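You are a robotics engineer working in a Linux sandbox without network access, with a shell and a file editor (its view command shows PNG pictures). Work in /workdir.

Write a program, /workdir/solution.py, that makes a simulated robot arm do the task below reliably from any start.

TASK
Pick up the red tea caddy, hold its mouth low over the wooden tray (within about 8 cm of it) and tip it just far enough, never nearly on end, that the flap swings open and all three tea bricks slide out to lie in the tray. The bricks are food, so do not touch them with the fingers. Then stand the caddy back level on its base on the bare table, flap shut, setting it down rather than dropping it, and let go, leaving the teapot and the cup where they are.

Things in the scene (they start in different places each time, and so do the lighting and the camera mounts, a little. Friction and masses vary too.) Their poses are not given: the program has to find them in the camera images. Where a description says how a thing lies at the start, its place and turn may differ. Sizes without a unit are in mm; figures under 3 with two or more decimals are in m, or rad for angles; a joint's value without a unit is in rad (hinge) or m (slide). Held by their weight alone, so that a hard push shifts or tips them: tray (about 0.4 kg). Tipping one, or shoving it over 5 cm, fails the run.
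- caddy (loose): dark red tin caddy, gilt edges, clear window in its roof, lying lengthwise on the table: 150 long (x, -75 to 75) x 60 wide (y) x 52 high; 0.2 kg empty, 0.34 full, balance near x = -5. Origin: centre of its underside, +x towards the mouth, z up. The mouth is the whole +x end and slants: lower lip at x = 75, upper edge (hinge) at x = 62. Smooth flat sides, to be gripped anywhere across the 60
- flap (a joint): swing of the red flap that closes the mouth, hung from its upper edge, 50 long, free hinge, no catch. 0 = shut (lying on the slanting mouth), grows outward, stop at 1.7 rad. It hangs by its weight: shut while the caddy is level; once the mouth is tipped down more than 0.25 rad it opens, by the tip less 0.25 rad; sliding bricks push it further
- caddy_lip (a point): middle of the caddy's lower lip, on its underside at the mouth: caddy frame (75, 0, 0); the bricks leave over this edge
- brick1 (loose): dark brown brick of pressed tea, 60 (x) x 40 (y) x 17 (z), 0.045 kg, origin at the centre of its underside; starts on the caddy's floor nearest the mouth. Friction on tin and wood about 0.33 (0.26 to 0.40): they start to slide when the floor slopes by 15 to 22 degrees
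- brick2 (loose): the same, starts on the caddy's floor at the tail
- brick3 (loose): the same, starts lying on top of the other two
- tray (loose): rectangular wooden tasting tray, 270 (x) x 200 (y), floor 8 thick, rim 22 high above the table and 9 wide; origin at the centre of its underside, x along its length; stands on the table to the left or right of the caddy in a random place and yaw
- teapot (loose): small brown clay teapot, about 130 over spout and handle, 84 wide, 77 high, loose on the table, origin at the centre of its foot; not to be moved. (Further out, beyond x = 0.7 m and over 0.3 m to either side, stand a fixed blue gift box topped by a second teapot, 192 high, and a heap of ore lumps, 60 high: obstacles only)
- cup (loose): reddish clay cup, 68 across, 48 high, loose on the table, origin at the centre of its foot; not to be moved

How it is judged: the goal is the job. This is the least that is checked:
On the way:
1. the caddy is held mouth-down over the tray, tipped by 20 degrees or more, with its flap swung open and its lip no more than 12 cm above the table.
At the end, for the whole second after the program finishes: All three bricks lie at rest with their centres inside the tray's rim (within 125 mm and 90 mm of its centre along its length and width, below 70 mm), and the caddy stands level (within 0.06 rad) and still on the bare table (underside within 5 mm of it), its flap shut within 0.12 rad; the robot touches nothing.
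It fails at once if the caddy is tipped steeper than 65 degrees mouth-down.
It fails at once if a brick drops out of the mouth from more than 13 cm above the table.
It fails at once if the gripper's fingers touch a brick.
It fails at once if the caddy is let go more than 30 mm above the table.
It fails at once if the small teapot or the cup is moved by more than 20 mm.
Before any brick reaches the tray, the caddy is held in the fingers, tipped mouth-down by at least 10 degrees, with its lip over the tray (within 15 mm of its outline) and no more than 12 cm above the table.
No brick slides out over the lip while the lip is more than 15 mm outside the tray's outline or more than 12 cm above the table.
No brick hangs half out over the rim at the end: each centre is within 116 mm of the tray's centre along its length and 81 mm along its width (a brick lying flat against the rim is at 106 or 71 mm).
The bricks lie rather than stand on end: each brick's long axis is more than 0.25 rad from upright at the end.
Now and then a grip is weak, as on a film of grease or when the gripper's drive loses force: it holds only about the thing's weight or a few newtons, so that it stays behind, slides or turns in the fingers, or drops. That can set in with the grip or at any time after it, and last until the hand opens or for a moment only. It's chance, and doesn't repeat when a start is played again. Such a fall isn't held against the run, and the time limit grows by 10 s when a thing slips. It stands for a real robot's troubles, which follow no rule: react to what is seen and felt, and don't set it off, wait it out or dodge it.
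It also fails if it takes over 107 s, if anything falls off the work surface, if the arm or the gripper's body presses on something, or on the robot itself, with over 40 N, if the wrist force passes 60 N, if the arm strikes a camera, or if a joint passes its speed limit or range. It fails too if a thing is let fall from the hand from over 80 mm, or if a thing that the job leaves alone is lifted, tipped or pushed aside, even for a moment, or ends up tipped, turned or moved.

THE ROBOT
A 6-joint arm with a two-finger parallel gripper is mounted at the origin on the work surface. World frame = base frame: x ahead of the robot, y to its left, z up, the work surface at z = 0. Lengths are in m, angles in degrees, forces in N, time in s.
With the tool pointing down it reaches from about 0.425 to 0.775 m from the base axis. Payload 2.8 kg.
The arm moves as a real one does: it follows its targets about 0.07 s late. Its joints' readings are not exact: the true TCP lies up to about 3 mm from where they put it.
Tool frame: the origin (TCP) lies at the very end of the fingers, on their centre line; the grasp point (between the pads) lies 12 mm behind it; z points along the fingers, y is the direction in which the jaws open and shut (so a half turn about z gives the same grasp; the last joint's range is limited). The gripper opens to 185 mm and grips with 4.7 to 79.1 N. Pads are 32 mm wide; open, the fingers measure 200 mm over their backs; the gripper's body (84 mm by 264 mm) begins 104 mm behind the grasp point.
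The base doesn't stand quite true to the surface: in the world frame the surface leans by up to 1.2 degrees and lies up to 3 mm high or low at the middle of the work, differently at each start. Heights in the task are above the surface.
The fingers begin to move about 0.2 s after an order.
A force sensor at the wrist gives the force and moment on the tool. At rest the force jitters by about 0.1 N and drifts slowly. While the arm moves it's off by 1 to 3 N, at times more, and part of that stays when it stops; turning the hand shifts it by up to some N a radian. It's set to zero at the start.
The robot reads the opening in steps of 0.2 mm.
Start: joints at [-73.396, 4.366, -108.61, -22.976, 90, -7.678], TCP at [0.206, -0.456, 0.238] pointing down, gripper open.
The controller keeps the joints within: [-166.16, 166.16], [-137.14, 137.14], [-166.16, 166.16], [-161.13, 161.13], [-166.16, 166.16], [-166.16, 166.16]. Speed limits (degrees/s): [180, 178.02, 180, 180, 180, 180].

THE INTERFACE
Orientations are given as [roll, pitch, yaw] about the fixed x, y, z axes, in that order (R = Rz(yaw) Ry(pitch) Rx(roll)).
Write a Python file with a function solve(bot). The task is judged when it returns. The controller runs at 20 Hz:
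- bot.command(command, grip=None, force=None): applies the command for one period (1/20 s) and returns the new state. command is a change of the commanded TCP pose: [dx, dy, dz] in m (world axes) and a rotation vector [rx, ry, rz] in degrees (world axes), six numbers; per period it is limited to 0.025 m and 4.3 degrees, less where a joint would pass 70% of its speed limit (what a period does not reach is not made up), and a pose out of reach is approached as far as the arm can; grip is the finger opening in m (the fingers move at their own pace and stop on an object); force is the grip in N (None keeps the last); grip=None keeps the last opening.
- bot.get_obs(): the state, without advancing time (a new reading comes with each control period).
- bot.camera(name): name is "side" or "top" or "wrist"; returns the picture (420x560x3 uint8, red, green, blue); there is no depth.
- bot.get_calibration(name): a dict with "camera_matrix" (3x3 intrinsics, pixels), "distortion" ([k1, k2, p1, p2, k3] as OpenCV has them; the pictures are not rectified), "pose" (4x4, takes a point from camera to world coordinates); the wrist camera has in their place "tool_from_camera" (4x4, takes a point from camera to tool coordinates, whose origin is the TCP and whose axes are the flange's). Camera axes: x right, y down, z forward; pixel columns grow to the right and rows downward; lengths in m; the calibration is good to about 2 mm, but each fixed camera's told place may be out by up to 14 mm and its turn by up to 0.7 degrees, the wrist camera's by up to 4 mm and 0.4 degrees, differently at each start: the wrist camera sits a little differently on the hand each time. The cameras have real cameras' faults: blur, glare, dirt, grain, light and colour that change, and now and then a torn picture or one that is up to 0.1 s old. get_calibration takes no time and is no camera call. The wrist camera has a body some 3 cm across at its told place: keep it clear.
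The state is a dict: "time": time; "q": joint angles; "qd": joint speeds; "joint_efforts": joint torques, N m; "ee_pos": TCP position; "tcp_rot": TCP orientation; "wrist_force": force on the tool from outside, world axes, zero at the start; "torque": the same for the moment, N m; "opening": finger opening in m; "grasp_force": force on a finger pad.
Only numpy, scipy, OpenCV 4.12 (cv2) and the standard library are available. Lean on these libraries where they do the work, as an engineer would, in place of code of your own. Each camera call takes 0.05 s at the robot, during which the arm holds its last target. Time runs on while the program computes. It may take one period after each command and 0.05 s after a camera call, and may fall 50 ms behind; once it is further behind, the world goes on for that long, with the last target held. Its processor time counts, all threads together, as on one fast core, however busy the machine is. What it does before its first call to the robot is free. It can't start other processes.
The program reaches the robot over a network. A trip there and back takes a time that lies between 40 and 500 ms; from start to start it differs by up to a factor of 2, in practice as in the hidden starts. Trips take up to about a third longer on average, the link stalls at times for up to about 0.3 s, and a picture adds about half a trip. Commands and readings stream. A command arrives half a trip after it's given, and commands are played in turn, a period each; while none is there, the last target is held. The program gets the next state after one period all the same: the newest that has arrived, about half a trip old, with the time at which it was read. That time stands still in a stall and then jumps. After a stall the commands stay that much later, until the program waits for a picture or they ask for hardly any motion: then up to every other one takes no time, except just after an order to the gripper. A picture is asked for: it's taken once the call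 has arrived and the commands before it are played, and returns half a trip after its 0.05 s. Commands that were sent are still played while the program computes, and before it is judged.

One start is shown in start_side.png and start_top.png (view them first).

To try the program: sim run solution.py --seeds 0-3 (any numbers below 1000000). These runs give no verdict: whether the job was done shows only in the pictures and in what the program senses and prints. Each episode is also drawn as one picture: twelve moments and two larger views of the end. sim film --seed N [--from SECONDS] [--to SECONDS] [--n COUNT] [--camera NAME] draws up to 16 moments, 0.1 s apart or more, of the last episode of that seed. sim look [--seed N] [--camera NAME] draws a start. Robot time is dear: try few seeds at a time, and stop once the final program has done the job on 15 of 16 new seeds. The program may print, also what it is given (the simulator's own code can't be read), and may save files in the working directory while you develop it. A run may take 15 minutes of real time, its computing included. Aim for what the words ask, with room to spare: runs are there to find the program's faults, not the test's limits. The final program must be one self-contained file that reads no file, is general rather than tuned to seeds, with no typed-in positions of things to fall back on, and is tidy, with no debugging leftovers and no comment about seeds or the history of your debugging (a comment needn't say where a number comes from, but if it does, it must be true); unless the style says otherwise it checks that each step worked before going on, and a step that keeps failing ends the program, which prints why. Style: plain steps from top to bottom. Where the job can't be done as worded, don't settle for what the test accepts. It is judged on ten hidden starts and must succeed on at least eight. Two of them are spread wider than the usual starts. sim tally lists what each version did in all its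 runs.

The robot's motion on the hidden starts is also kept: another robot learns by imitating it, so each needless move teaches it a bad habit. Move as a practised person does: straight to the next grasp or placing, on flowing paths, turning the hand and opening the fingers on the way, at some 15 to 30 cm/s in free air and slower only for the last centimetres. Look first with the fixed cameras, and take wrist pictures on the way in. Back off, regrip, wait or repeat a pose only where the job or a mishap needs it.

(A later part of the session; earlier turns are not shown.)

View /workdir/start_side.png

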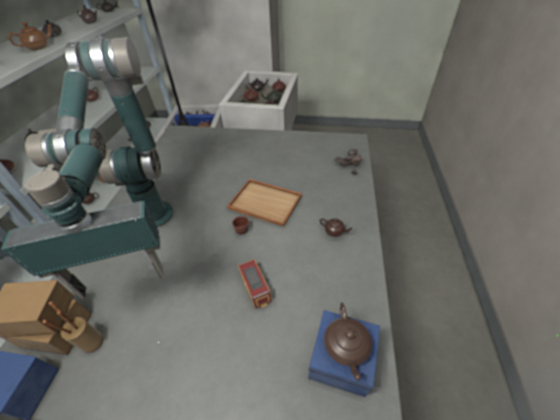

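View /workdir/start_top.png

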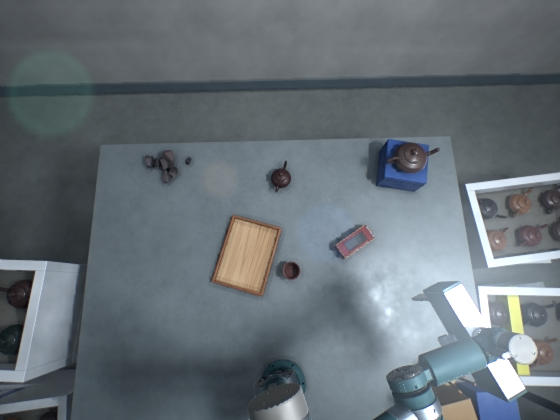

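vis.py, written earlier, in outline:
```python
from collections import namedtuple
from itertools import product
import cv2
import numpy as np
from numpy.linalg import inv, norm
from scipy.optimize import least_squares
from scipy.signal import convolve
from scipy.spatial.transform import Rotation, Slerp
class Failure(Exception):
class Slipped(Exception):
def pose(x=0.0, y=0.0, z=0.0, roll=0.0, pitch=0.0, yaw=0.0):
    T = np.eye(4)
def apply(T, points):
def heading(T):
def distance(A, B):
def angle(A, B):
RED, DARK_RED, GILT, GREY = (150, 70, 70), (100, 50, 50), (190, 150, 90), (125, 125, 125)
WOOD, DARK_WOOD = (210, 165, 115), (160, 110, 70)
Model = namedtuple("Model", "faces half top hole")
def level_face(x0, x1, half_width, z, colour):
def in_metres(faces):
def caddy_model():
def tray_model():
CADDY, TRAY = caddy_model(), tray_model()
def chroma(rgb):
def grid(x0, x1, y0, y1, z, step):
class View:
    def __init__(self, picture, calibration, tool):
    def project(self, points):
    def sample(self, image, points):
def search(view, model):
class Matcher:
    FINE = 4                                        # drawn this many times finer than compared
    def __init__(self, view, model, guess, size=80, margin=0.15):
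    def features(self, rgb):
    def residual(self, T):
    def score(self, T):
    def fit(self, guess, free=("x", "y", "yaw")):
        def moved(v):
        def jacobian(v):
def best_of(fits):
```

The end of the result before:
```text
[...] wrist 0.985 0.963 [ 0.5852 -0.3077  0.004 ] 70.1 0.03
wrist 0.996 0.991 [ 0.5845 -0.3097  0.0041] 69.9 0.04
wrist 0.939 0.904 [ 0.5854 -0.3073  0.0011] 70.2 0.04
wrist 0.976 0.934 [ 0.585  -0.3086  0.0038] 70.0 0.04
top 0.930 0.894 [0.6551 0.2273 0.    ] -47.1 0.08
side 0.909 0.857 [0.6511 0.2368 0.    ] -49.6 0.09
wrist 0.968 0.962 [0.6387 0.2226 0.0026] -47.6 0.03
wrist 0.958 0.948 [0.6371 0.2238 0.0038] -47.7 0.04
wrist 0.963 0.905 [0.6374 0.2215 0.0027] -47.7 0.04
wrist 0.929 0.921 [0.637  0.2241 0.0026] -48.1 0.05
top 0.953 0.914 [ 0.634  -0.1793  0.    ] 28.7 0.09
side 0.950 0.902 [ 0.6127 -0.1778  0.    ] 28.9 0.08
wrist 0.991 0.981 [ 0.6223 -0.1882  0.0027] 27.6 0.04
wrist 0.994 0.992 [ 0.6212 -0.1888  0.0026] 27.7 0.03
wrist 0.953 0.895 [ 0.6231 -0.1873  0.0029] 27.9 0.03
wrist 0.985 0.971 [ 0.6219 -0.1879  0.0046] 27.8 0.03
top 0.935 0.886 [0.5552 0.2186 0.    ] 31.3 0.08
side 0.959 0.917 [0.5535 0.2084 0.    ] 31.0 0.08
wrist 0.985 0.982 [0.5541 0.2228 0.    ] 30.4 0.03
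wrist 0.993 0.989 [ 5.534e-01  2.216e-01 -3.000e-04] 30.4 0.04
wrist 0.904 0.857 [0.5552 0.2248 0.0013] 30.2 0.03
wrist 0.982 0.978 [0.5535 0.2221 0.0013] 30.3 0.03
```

```bash
cd /workdir; cat > t2.py <<'E'
from vis import *
import pickle,glob
rows=[]
for f in sorted(glob.glob('d/p2*')):
    l,s=pickle.load(open(f,'rb')); row=[]
    for n,im,c,o in s[:2]:
        v=View(im,c,None)
        for z in (0,.13):
            a=np.clip(v.sample(v.rgb,grid(.6,1.0,.2,.6,z,.00125)),0,255).astype('u1')[:320,:320].copy()
            a[::80]=255;a[:,::80]=255; row.append(a)
    rows.append(np.hstack(row))
ex=[cv2.resize(cv2.imread('L/%s.png'%n)[80:360,150:430,::-1],(320,320)) for n in ('side_5','top_56','top_3','top_9')]
cv2.imwrite('d/m.png',np.hstack([np.vstack(rows),np.vstack(ex)])[...,::-1])
E
python3 t2.py
```

View /workdir/d/m.png

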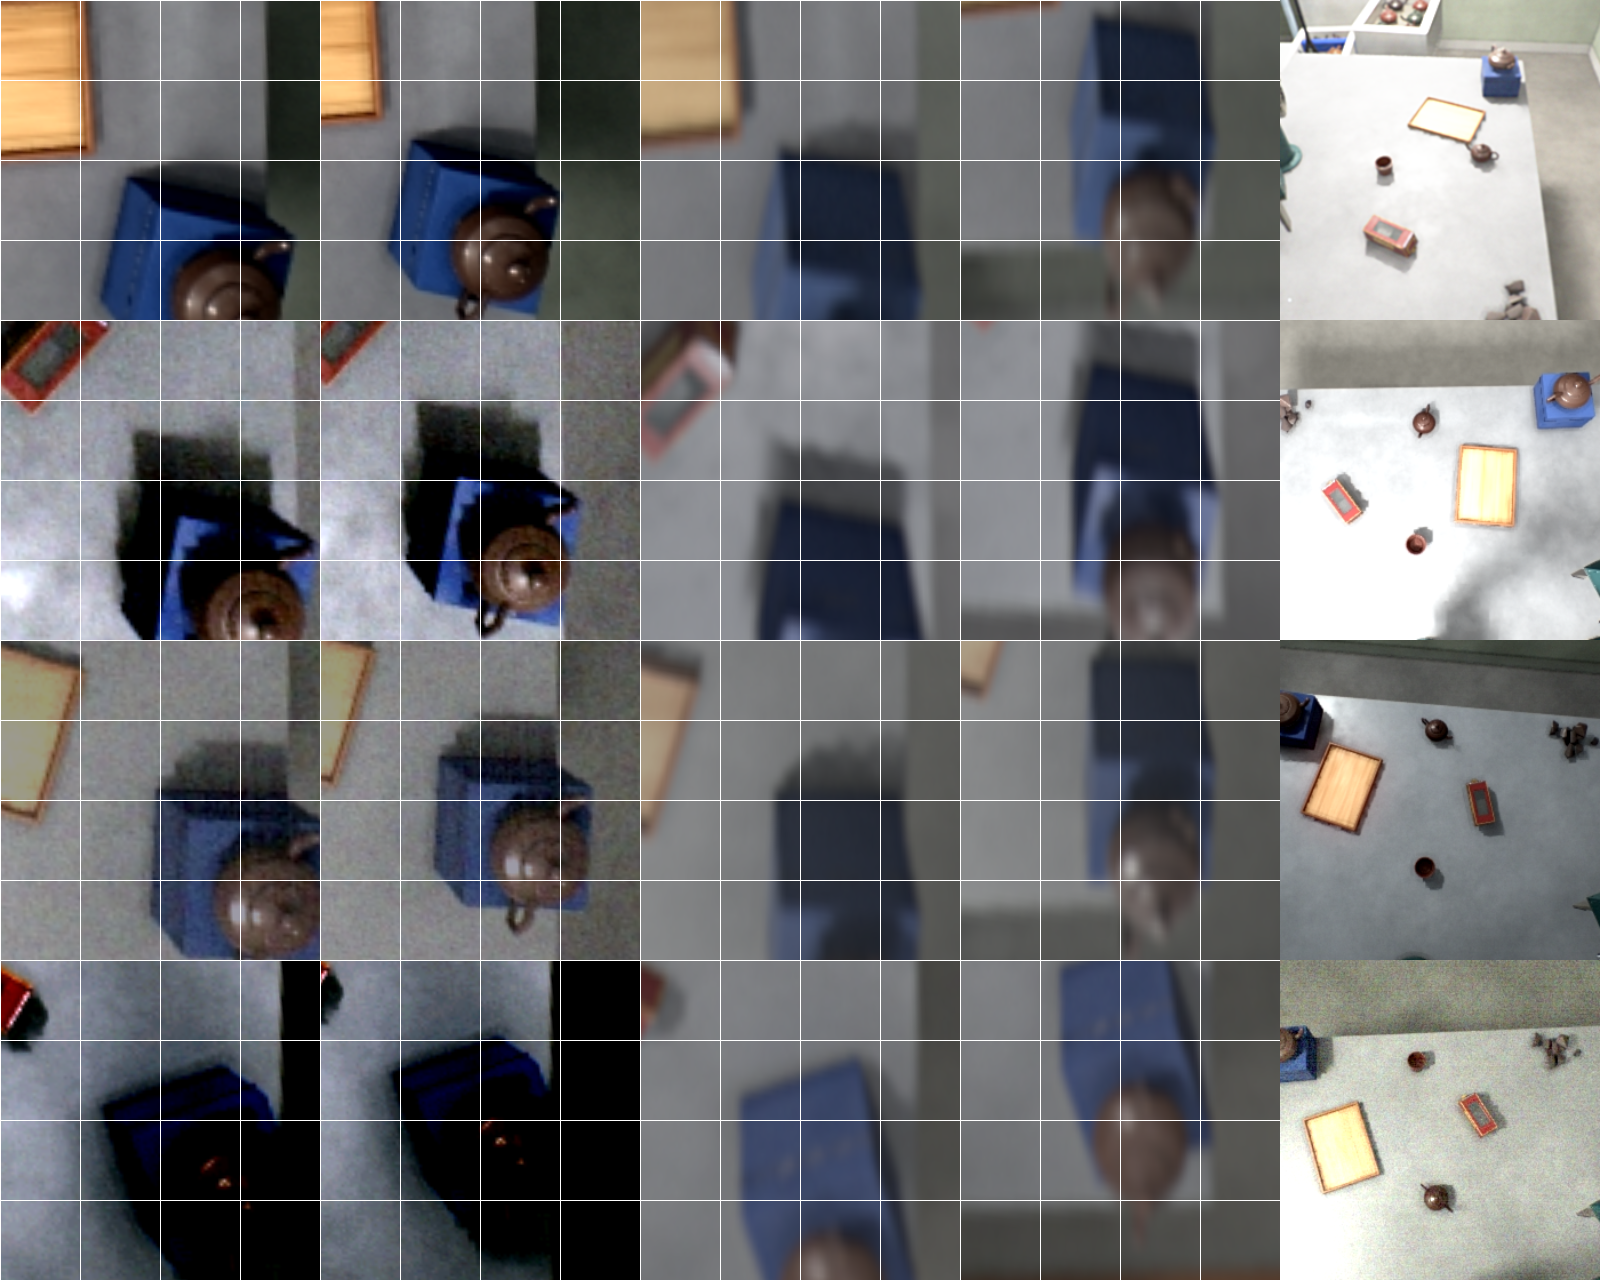

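```bash
cd /workdir; cat > arm.py <<'E'


# ---------------------------------------------------------------- moving

PERIOD = 0.05
FAST, TURN = 0.28, 65           # m/s and degrees/s in free air
OPEN, GRIP_FORCE = 0.095, 60


def joints(tool):
    """The joint angles for a tool pose, elbow up; None if it is out of reach."""
    shoulder, upper, fore, wrist, sideways, hand = 0.2636, 0.3639, 0.2775, 0.2124, 0.0668, 0.2796
    x, y, z = apply(tool, (0, 0, -hand))
    q1 = np.arctan2(y, x) - np.arcsin(sideways / np.hypot(x, y))
    flange = Rotation.from_matrix(tool[:3, :3] @ [[0, 0, 1], [-1, 0, 0], [0, -1, 0]])
    slope, q5, spin = (Rotation.from_euler("z", -q1) * flange).as_euler("YZY")
    out = np.sqrt(x * x + y * y - sideways ** 2) - wrist * np.sin(slope)
    up = z - shoulder - wrist * np.cos(slope)
    bend = (out ** 2 + up ** 2 - upper ** 2 - fore ** 2) / (2 * upper * fore)
    if abs(bend) > 1:
        return None
    elbow = np.arccos(bend)
    q2 = np.arctan2(out, up) - np.arctan2(fore * np.sin(elbow), upper + fore * bend)
    return np.degrees([q1, q2, -elbow, slope - q2 - elbow, q5, -spin])


class Arm:
    """Streams smooth paths to the robot and keeps track of the commanded pose."""

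    def __init__(self, bot):
        self.bot, self.state = bot, bot.get_obs()
        self.target = self.tool()
        self.holding = False

    def tool(self):
        return pose(*self.state["ee_pos"], *self.state["tcp_rot"])

    def look(self, camera):
        picture = self.bot.camera(camera)
        self.state = self.bot.get_obs()
        return View(picture, self.bot.get_calibration(camera), self.tool())

    def step(self, target, grip=None):
        turn = Rotation.from_matrix(target[:3, :3] @ self.target[:3, :3].T).as_rotvec(degrees=True)
        shift = target[:3, 3] - self.target[:3, 3]
        self.state = self.bot.command(np.r_[shift, turn], grip=grip, force=GRIP_FORCE)
        self.target = target
        if self.holding and self.state["opening"] < 0.052:
            self.holding = False
            raise Slipped("the caddy left the fingers")

    def wait(self, seconds, grip=None, until=lambda: False):
        """Holds still; True as soon as the condition is met."""
        for _ in range(round(seconds / PERIOD)):
            self.step(self.target, grip)
            if until():
                return True
        return False

    def move(self, *legs, grip=None, until=lambda: False):
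        """Flows through legs of (pose, m/s, degrees/s), rounding the corners; True if cut short."""
        poses, times = [self.target], [0.0]
        for goal, speed, rate in legs:
            times.append(times[-1] + max(distance(poses[-1], goal) / speed, angle(poses[-1], goal) / rate, 1e-3))
            poses.append(goal)
        poses = np.array(poses)
        t = np.linspace(0, times[-1], int(times[-1] / PERIOD) + 2)
        places = np.array([np.interp(t, times, p) for p in poses[:, :3, 3].T]).T
        quats = Slerp(times, Rotation.from_matrix(poses[:, :3, :3]))(t).as_quat()
        quats[1:] *= np.cumprod(np.sign((quats[1:] * quats[:-1]).sum(1)))[:, None]
        window = np.hanning(10)[1:-1, None]
        path = np.pad(np.c_[places, quats], ((len(window) - 2, len(window) - 1), (0, 0)), "edge")
        for row in convolve(path, window / window.sum(), "valid", "direct"):
            target = pose(*row[:3])
            target[:3, :3] = Rotation.from_quat(row[3:]).as_matrix()
            self.step(target, grip)
            if until():
                return True
        return False
E
cat > main0.py <<'E'

def solve(bot):
    arm=Arm(bot); vs=[arm.look('top'),arm.look('side')]
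    Ts=[best_of(Matcher(v,TRAY,x,50).fit(x) for x in search(v,TRAY))[1] for v in vs]
    Cs=[best_of(Matcher(v,CADDY,x).fit(x) for x in search(v,CADDY))[1] for v in vs]
    C=Cs[0].copy(); C[:3,3]=(Cs[0][:3,3]+Cs[1][:3,3])/2
    T=Ts[0].copy(); T[:3,3]=(Ts[0][:3,3]+Ts[1][:3,3])/2
    G=pose(-.003,0,.027,pitch=-16)@pose(roll=180)@pose(z=.012)
    arm.move((C@G@pose(z=-.13),FAST,TURN),grip=OPEN); arm.wait(.1)
    v=arm.look('wrist'); s,C2=Matcher(v,CADDY,C,40,.3).fit(C); s,C2=Matcher(v,CADDY,C2).fit(C2,('x','y','z','yaw'))
    print(s,C[:3,3],C2[:3,3],joints(arm.tool()),arm.state['q']); C=C2
    arm.move((C@G@pose(z=-.05),.2,TURN),(C@G,.1,TURN))
    arm.wait(1,grip=0.03,until=lambda:arm.state['grasp_force']>40)
    def lip(x,z,t): return T@pose(x,0,z,pitch=t)@pose(-.075)@G
    def inhand():
        v=arm.look('wrist'); g=v.tool@inv(G); s,X=Matcher(v,CADDY,g).fit(g,('x','y','z','pitch')); D=inv(g)@X
        print('hand',s,D[:3,3].round(4),Rotation.from_matrix(D[:3,:3]).as_euler('xyz',degrees=True).round(1))
    inhand()
    arm.move((pose(z=.11)@C@G,.2,TURN),(lip(-.01,.10,4),FAST,TURN),(lip(-.01,.07,10),.15,30)); inhand()
    arm.move((lip(-.01,.05,18),.1,25),(lip(-.025,.048,34),.1,18),(lip(-.085,.06,36),.06,18)); inhand(); arm.look('top');arm.look('side')
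    arm.move((lip(-.085,.10,0),.1,45)); inhand(); arm.look('top');arm.look('side')
    arm.move((pose(z=.11)@C@G,FAST,TURN),(pose(z=.015)@C@G,.2,TURN),(pose(z=-.001)@C@G,.03,TURN))
    arm.wait(.3);arm.wait(1,grip=OPEN,until=lambda:arm.state['opening']>.07)
    arm.move((C@G@pose(z=-.13),.2,TURN)); arm.look('wrist')
E
cat > dbg.py <<'E'

_solve=solve
def solve(bot):
    import pickle,time,traceback
    log=[];shots=[]
    class B:
        get_obs=staticmethod(bot.get_obs); get_calibration=staticmethod(bot.get_calibration)
        def command(s,c,grip=None,force=None):
            if 'HOOK' in globals(): grip,force=HOOK(log,grip,force)
            o=bot.command(c,grip=grip,force=force); log.append(dict(o,c=np.array(c),grip=grip)); return o
        def camera(s,n):
            im=bot.camera(n); shots.append((n,im,bot.get_calibration(n),bot.get_obs())); return im
    try: _solve(B())
    except Exception: print(traceback.format_exc())
    fn='d/r_%d.pkl'%(time.time()*1e6); pickle.dump((log,shots),open(fn,'wb')); print('LOG',fn)
E
cat > go.sh <<'E'
#!/bin/bash
# go.sh seeds files...
s=$1; shift; cat "$@" dbg.py > dev.py; sim run dev.py --seeds $s > d/out.txt; grep -v LOG d/out.txt
awk '/^seed [0-9]+:/{s=$2+0} /LOG/{system("mv "$2" d/s"s".pkl")}' d/out.txt
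E
cat > show.py <<'E'
import sys,pickle,cv2,numpy as np
idx=eval(sys.argv[1]); ims=[]; nc=int(sys.argv[2])
for k in sys.argv[3:]:
    l,s=pickle.load(open(f'd/s{k}.pkl','rb'))
    for i in (idx or range(len(s))):
        if i>=len(s): ims.append(np.zeros((280,420,3),'u1')); continue
        n,im,c,o=s[i]; im=im[:320,40:520] if n=='wrist' else im[120:340,120:450]
        im=cv2.resize(im,(420,280),interpolation=cv2.INTER_AREA)[...,::-1].copy(); cv2.putText(im,f'{k} #{i} {o["time"]:.1f}',(3,15),0,.5,(0,255,255)); ims.append(im)
while len(ims)%nc: ims.append(ims[0]*0)
cv2.imwrite('d/m.png',np.vstack([np.hstack(ims[i:i+nc]) for i in range(0,len(ims),nc)]))
E
chmod +x go.sh; ./go.sh 0-3 vis.py arm.py main0.py; python3 show.py '[4,5,8,9]' 4 0 1 2 3
```

View /workdir/d/m.png

```text
seed 0: ran (24.32 s, 0.27 s of it while the program computed)
  peaks (forces smoothed over 0.04 s; joint_speed as a share of its limit): {'wrist_N': 5.97, 'joint_speed': 0.61}
  printed:
    0.972153422956747 [0.6168408  0.18650037 0.        ] [0.61445868 0.18251098 0.0012147 ] [ 20.87095413  34.21863555 -88.49685524 -31.49199747  73.96480969
      94.3756209 ] [ 20.87040902  34.22217933 -88.4821337  -31.48097636  73.96479805
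      94.37505384]
    hand 0.9600610148684883 [-0.0061 -0.0014  0.0089] [ 0.  5. -0.]
    hand 0.9522207926845621 [-0.0052 -0.0012  0.0086] [-0.   3.8  0. ]
    hand 0.9520484804942473 [-0.0038 -0.0012  0.007 ] [-0.   2.3 -0. ]
    hand 0.9393639690675916 [-0.0018 -0.0011  0.0049] [-0.  -0.2 -0. ]
seed 1: ran (25.42 s, 0.26 s of it while the program computed)
  peaks (forces smoothed over 0.04 s; joint_speed as a share of its limit): {'wrist_N': 7.76, 'joint_speed': 0.48}
  printed:
    0.9943357516387816 [ 0.58345482 -0.2976846   0.        ] [ 5.84988061e-01 -3.08316589e-01  3.26598896e-04] [ -42.24446636   36.42318972  -79.99325191  -20.06868262  104.827453
     -113.41706328] [ -42.24724728   36.42790357  -79.9773372   -20.0567501   104.82714551
     -113.41992236]
    hand 0.9636608275868781 [-0.0027  0.0023  0.0051] [ 0.   3.2 -0. ]
    hand 0.9345577526637275 [-0.0058  0.0022  0.0056] [-0.   7.6  0. ]
    hand 0.9506946619243912 [-0.0022  0.0024  0.0037] [-0.   2.5 -0. ]
    hand 0.9069608002380976 [-0.0059  0.0024  0.0061] [-0.   7.4  0. ]
seed 2: ran (25.66 s, 0.27 s of it while the program computed)
  peaks (forces smoothed over 0.04 s; joint_speed as a share of its limit): {'wrist_N': 6.01, 'joint_speed': 0.69}
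  printed:
    0.9629231211795592 [0.65264657 0.23240012 0.        ] [0.63794957 0.22224111 0.00242624] [ 22.84722534  36.88985527 -89.56987138 -42.03253876  74.87256493
      69.60382318] [ 22.8466154   36.89100955 -89.55674438 -42.02073015  74.87262417
      69.60319434]
    hand 0.9007422029006192 [ 0.0003 -0.0011  0.0041] [ 0.  -2.1  0. ]
    hand 0.9309404014259784 [ 0.0032 -0.0012  0.0008] [-0.  -5.3 -0. ]
    hand 0.8826526846936151 [-0.003  -0.0011  0.0046] [ 0.   2.6 -0. ]
    hand 0.9234609907871676 [ 0.0031 -0.0012  0.    ] [-0.  -4.9 -0. ]
seed 3: ran (26.52 s, 0.26 s of it while the program computed)
  peaks (forces smoothed over 0.04 s; joint_speed as a share of its limit): {'wrist_N': 5.82, 'joint_speed': 0.42}
  printed:
    0.9928523215016115 [ 0.59534409 -0.176809    0.        ] [ 0.59110803 -0.17246653 -0.00082512] [ -30.26582673   24.98284034 -119.26906463  -65.71025467  101.44258362
      -44.55136398] [ -30.26909839   24.97977923 -119.25805398  -65.69553389  101.44323354
      -44.55463547]
    hand 0.941602064887676 [-0.0029  0.0003  0.0041] [0.  1.4 0. ]
    hand 0.9347081520796172 [-0.0026  0.0002  0.0034] [-0.   1.4  0. ]
    hand 0.8951326228468319 [-0.0052  0.0003  0.0067] [ 0.  4. -0.]
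    hand 0.9175946053936034 [-0.0015  0.0003  0.0018] [ 0.   0.1 -0. ]
seed 0 drawn, picture: /workdir/pics/film_10_0.png
seed 1 drawn, picture: /workdir/pics/film_10_1.png
seed 2 drawn, picture: /workdir/pics/film_10_2.png
seed 3 drawn, picture: /workdir/pics/film_10_3.png
4 run
```

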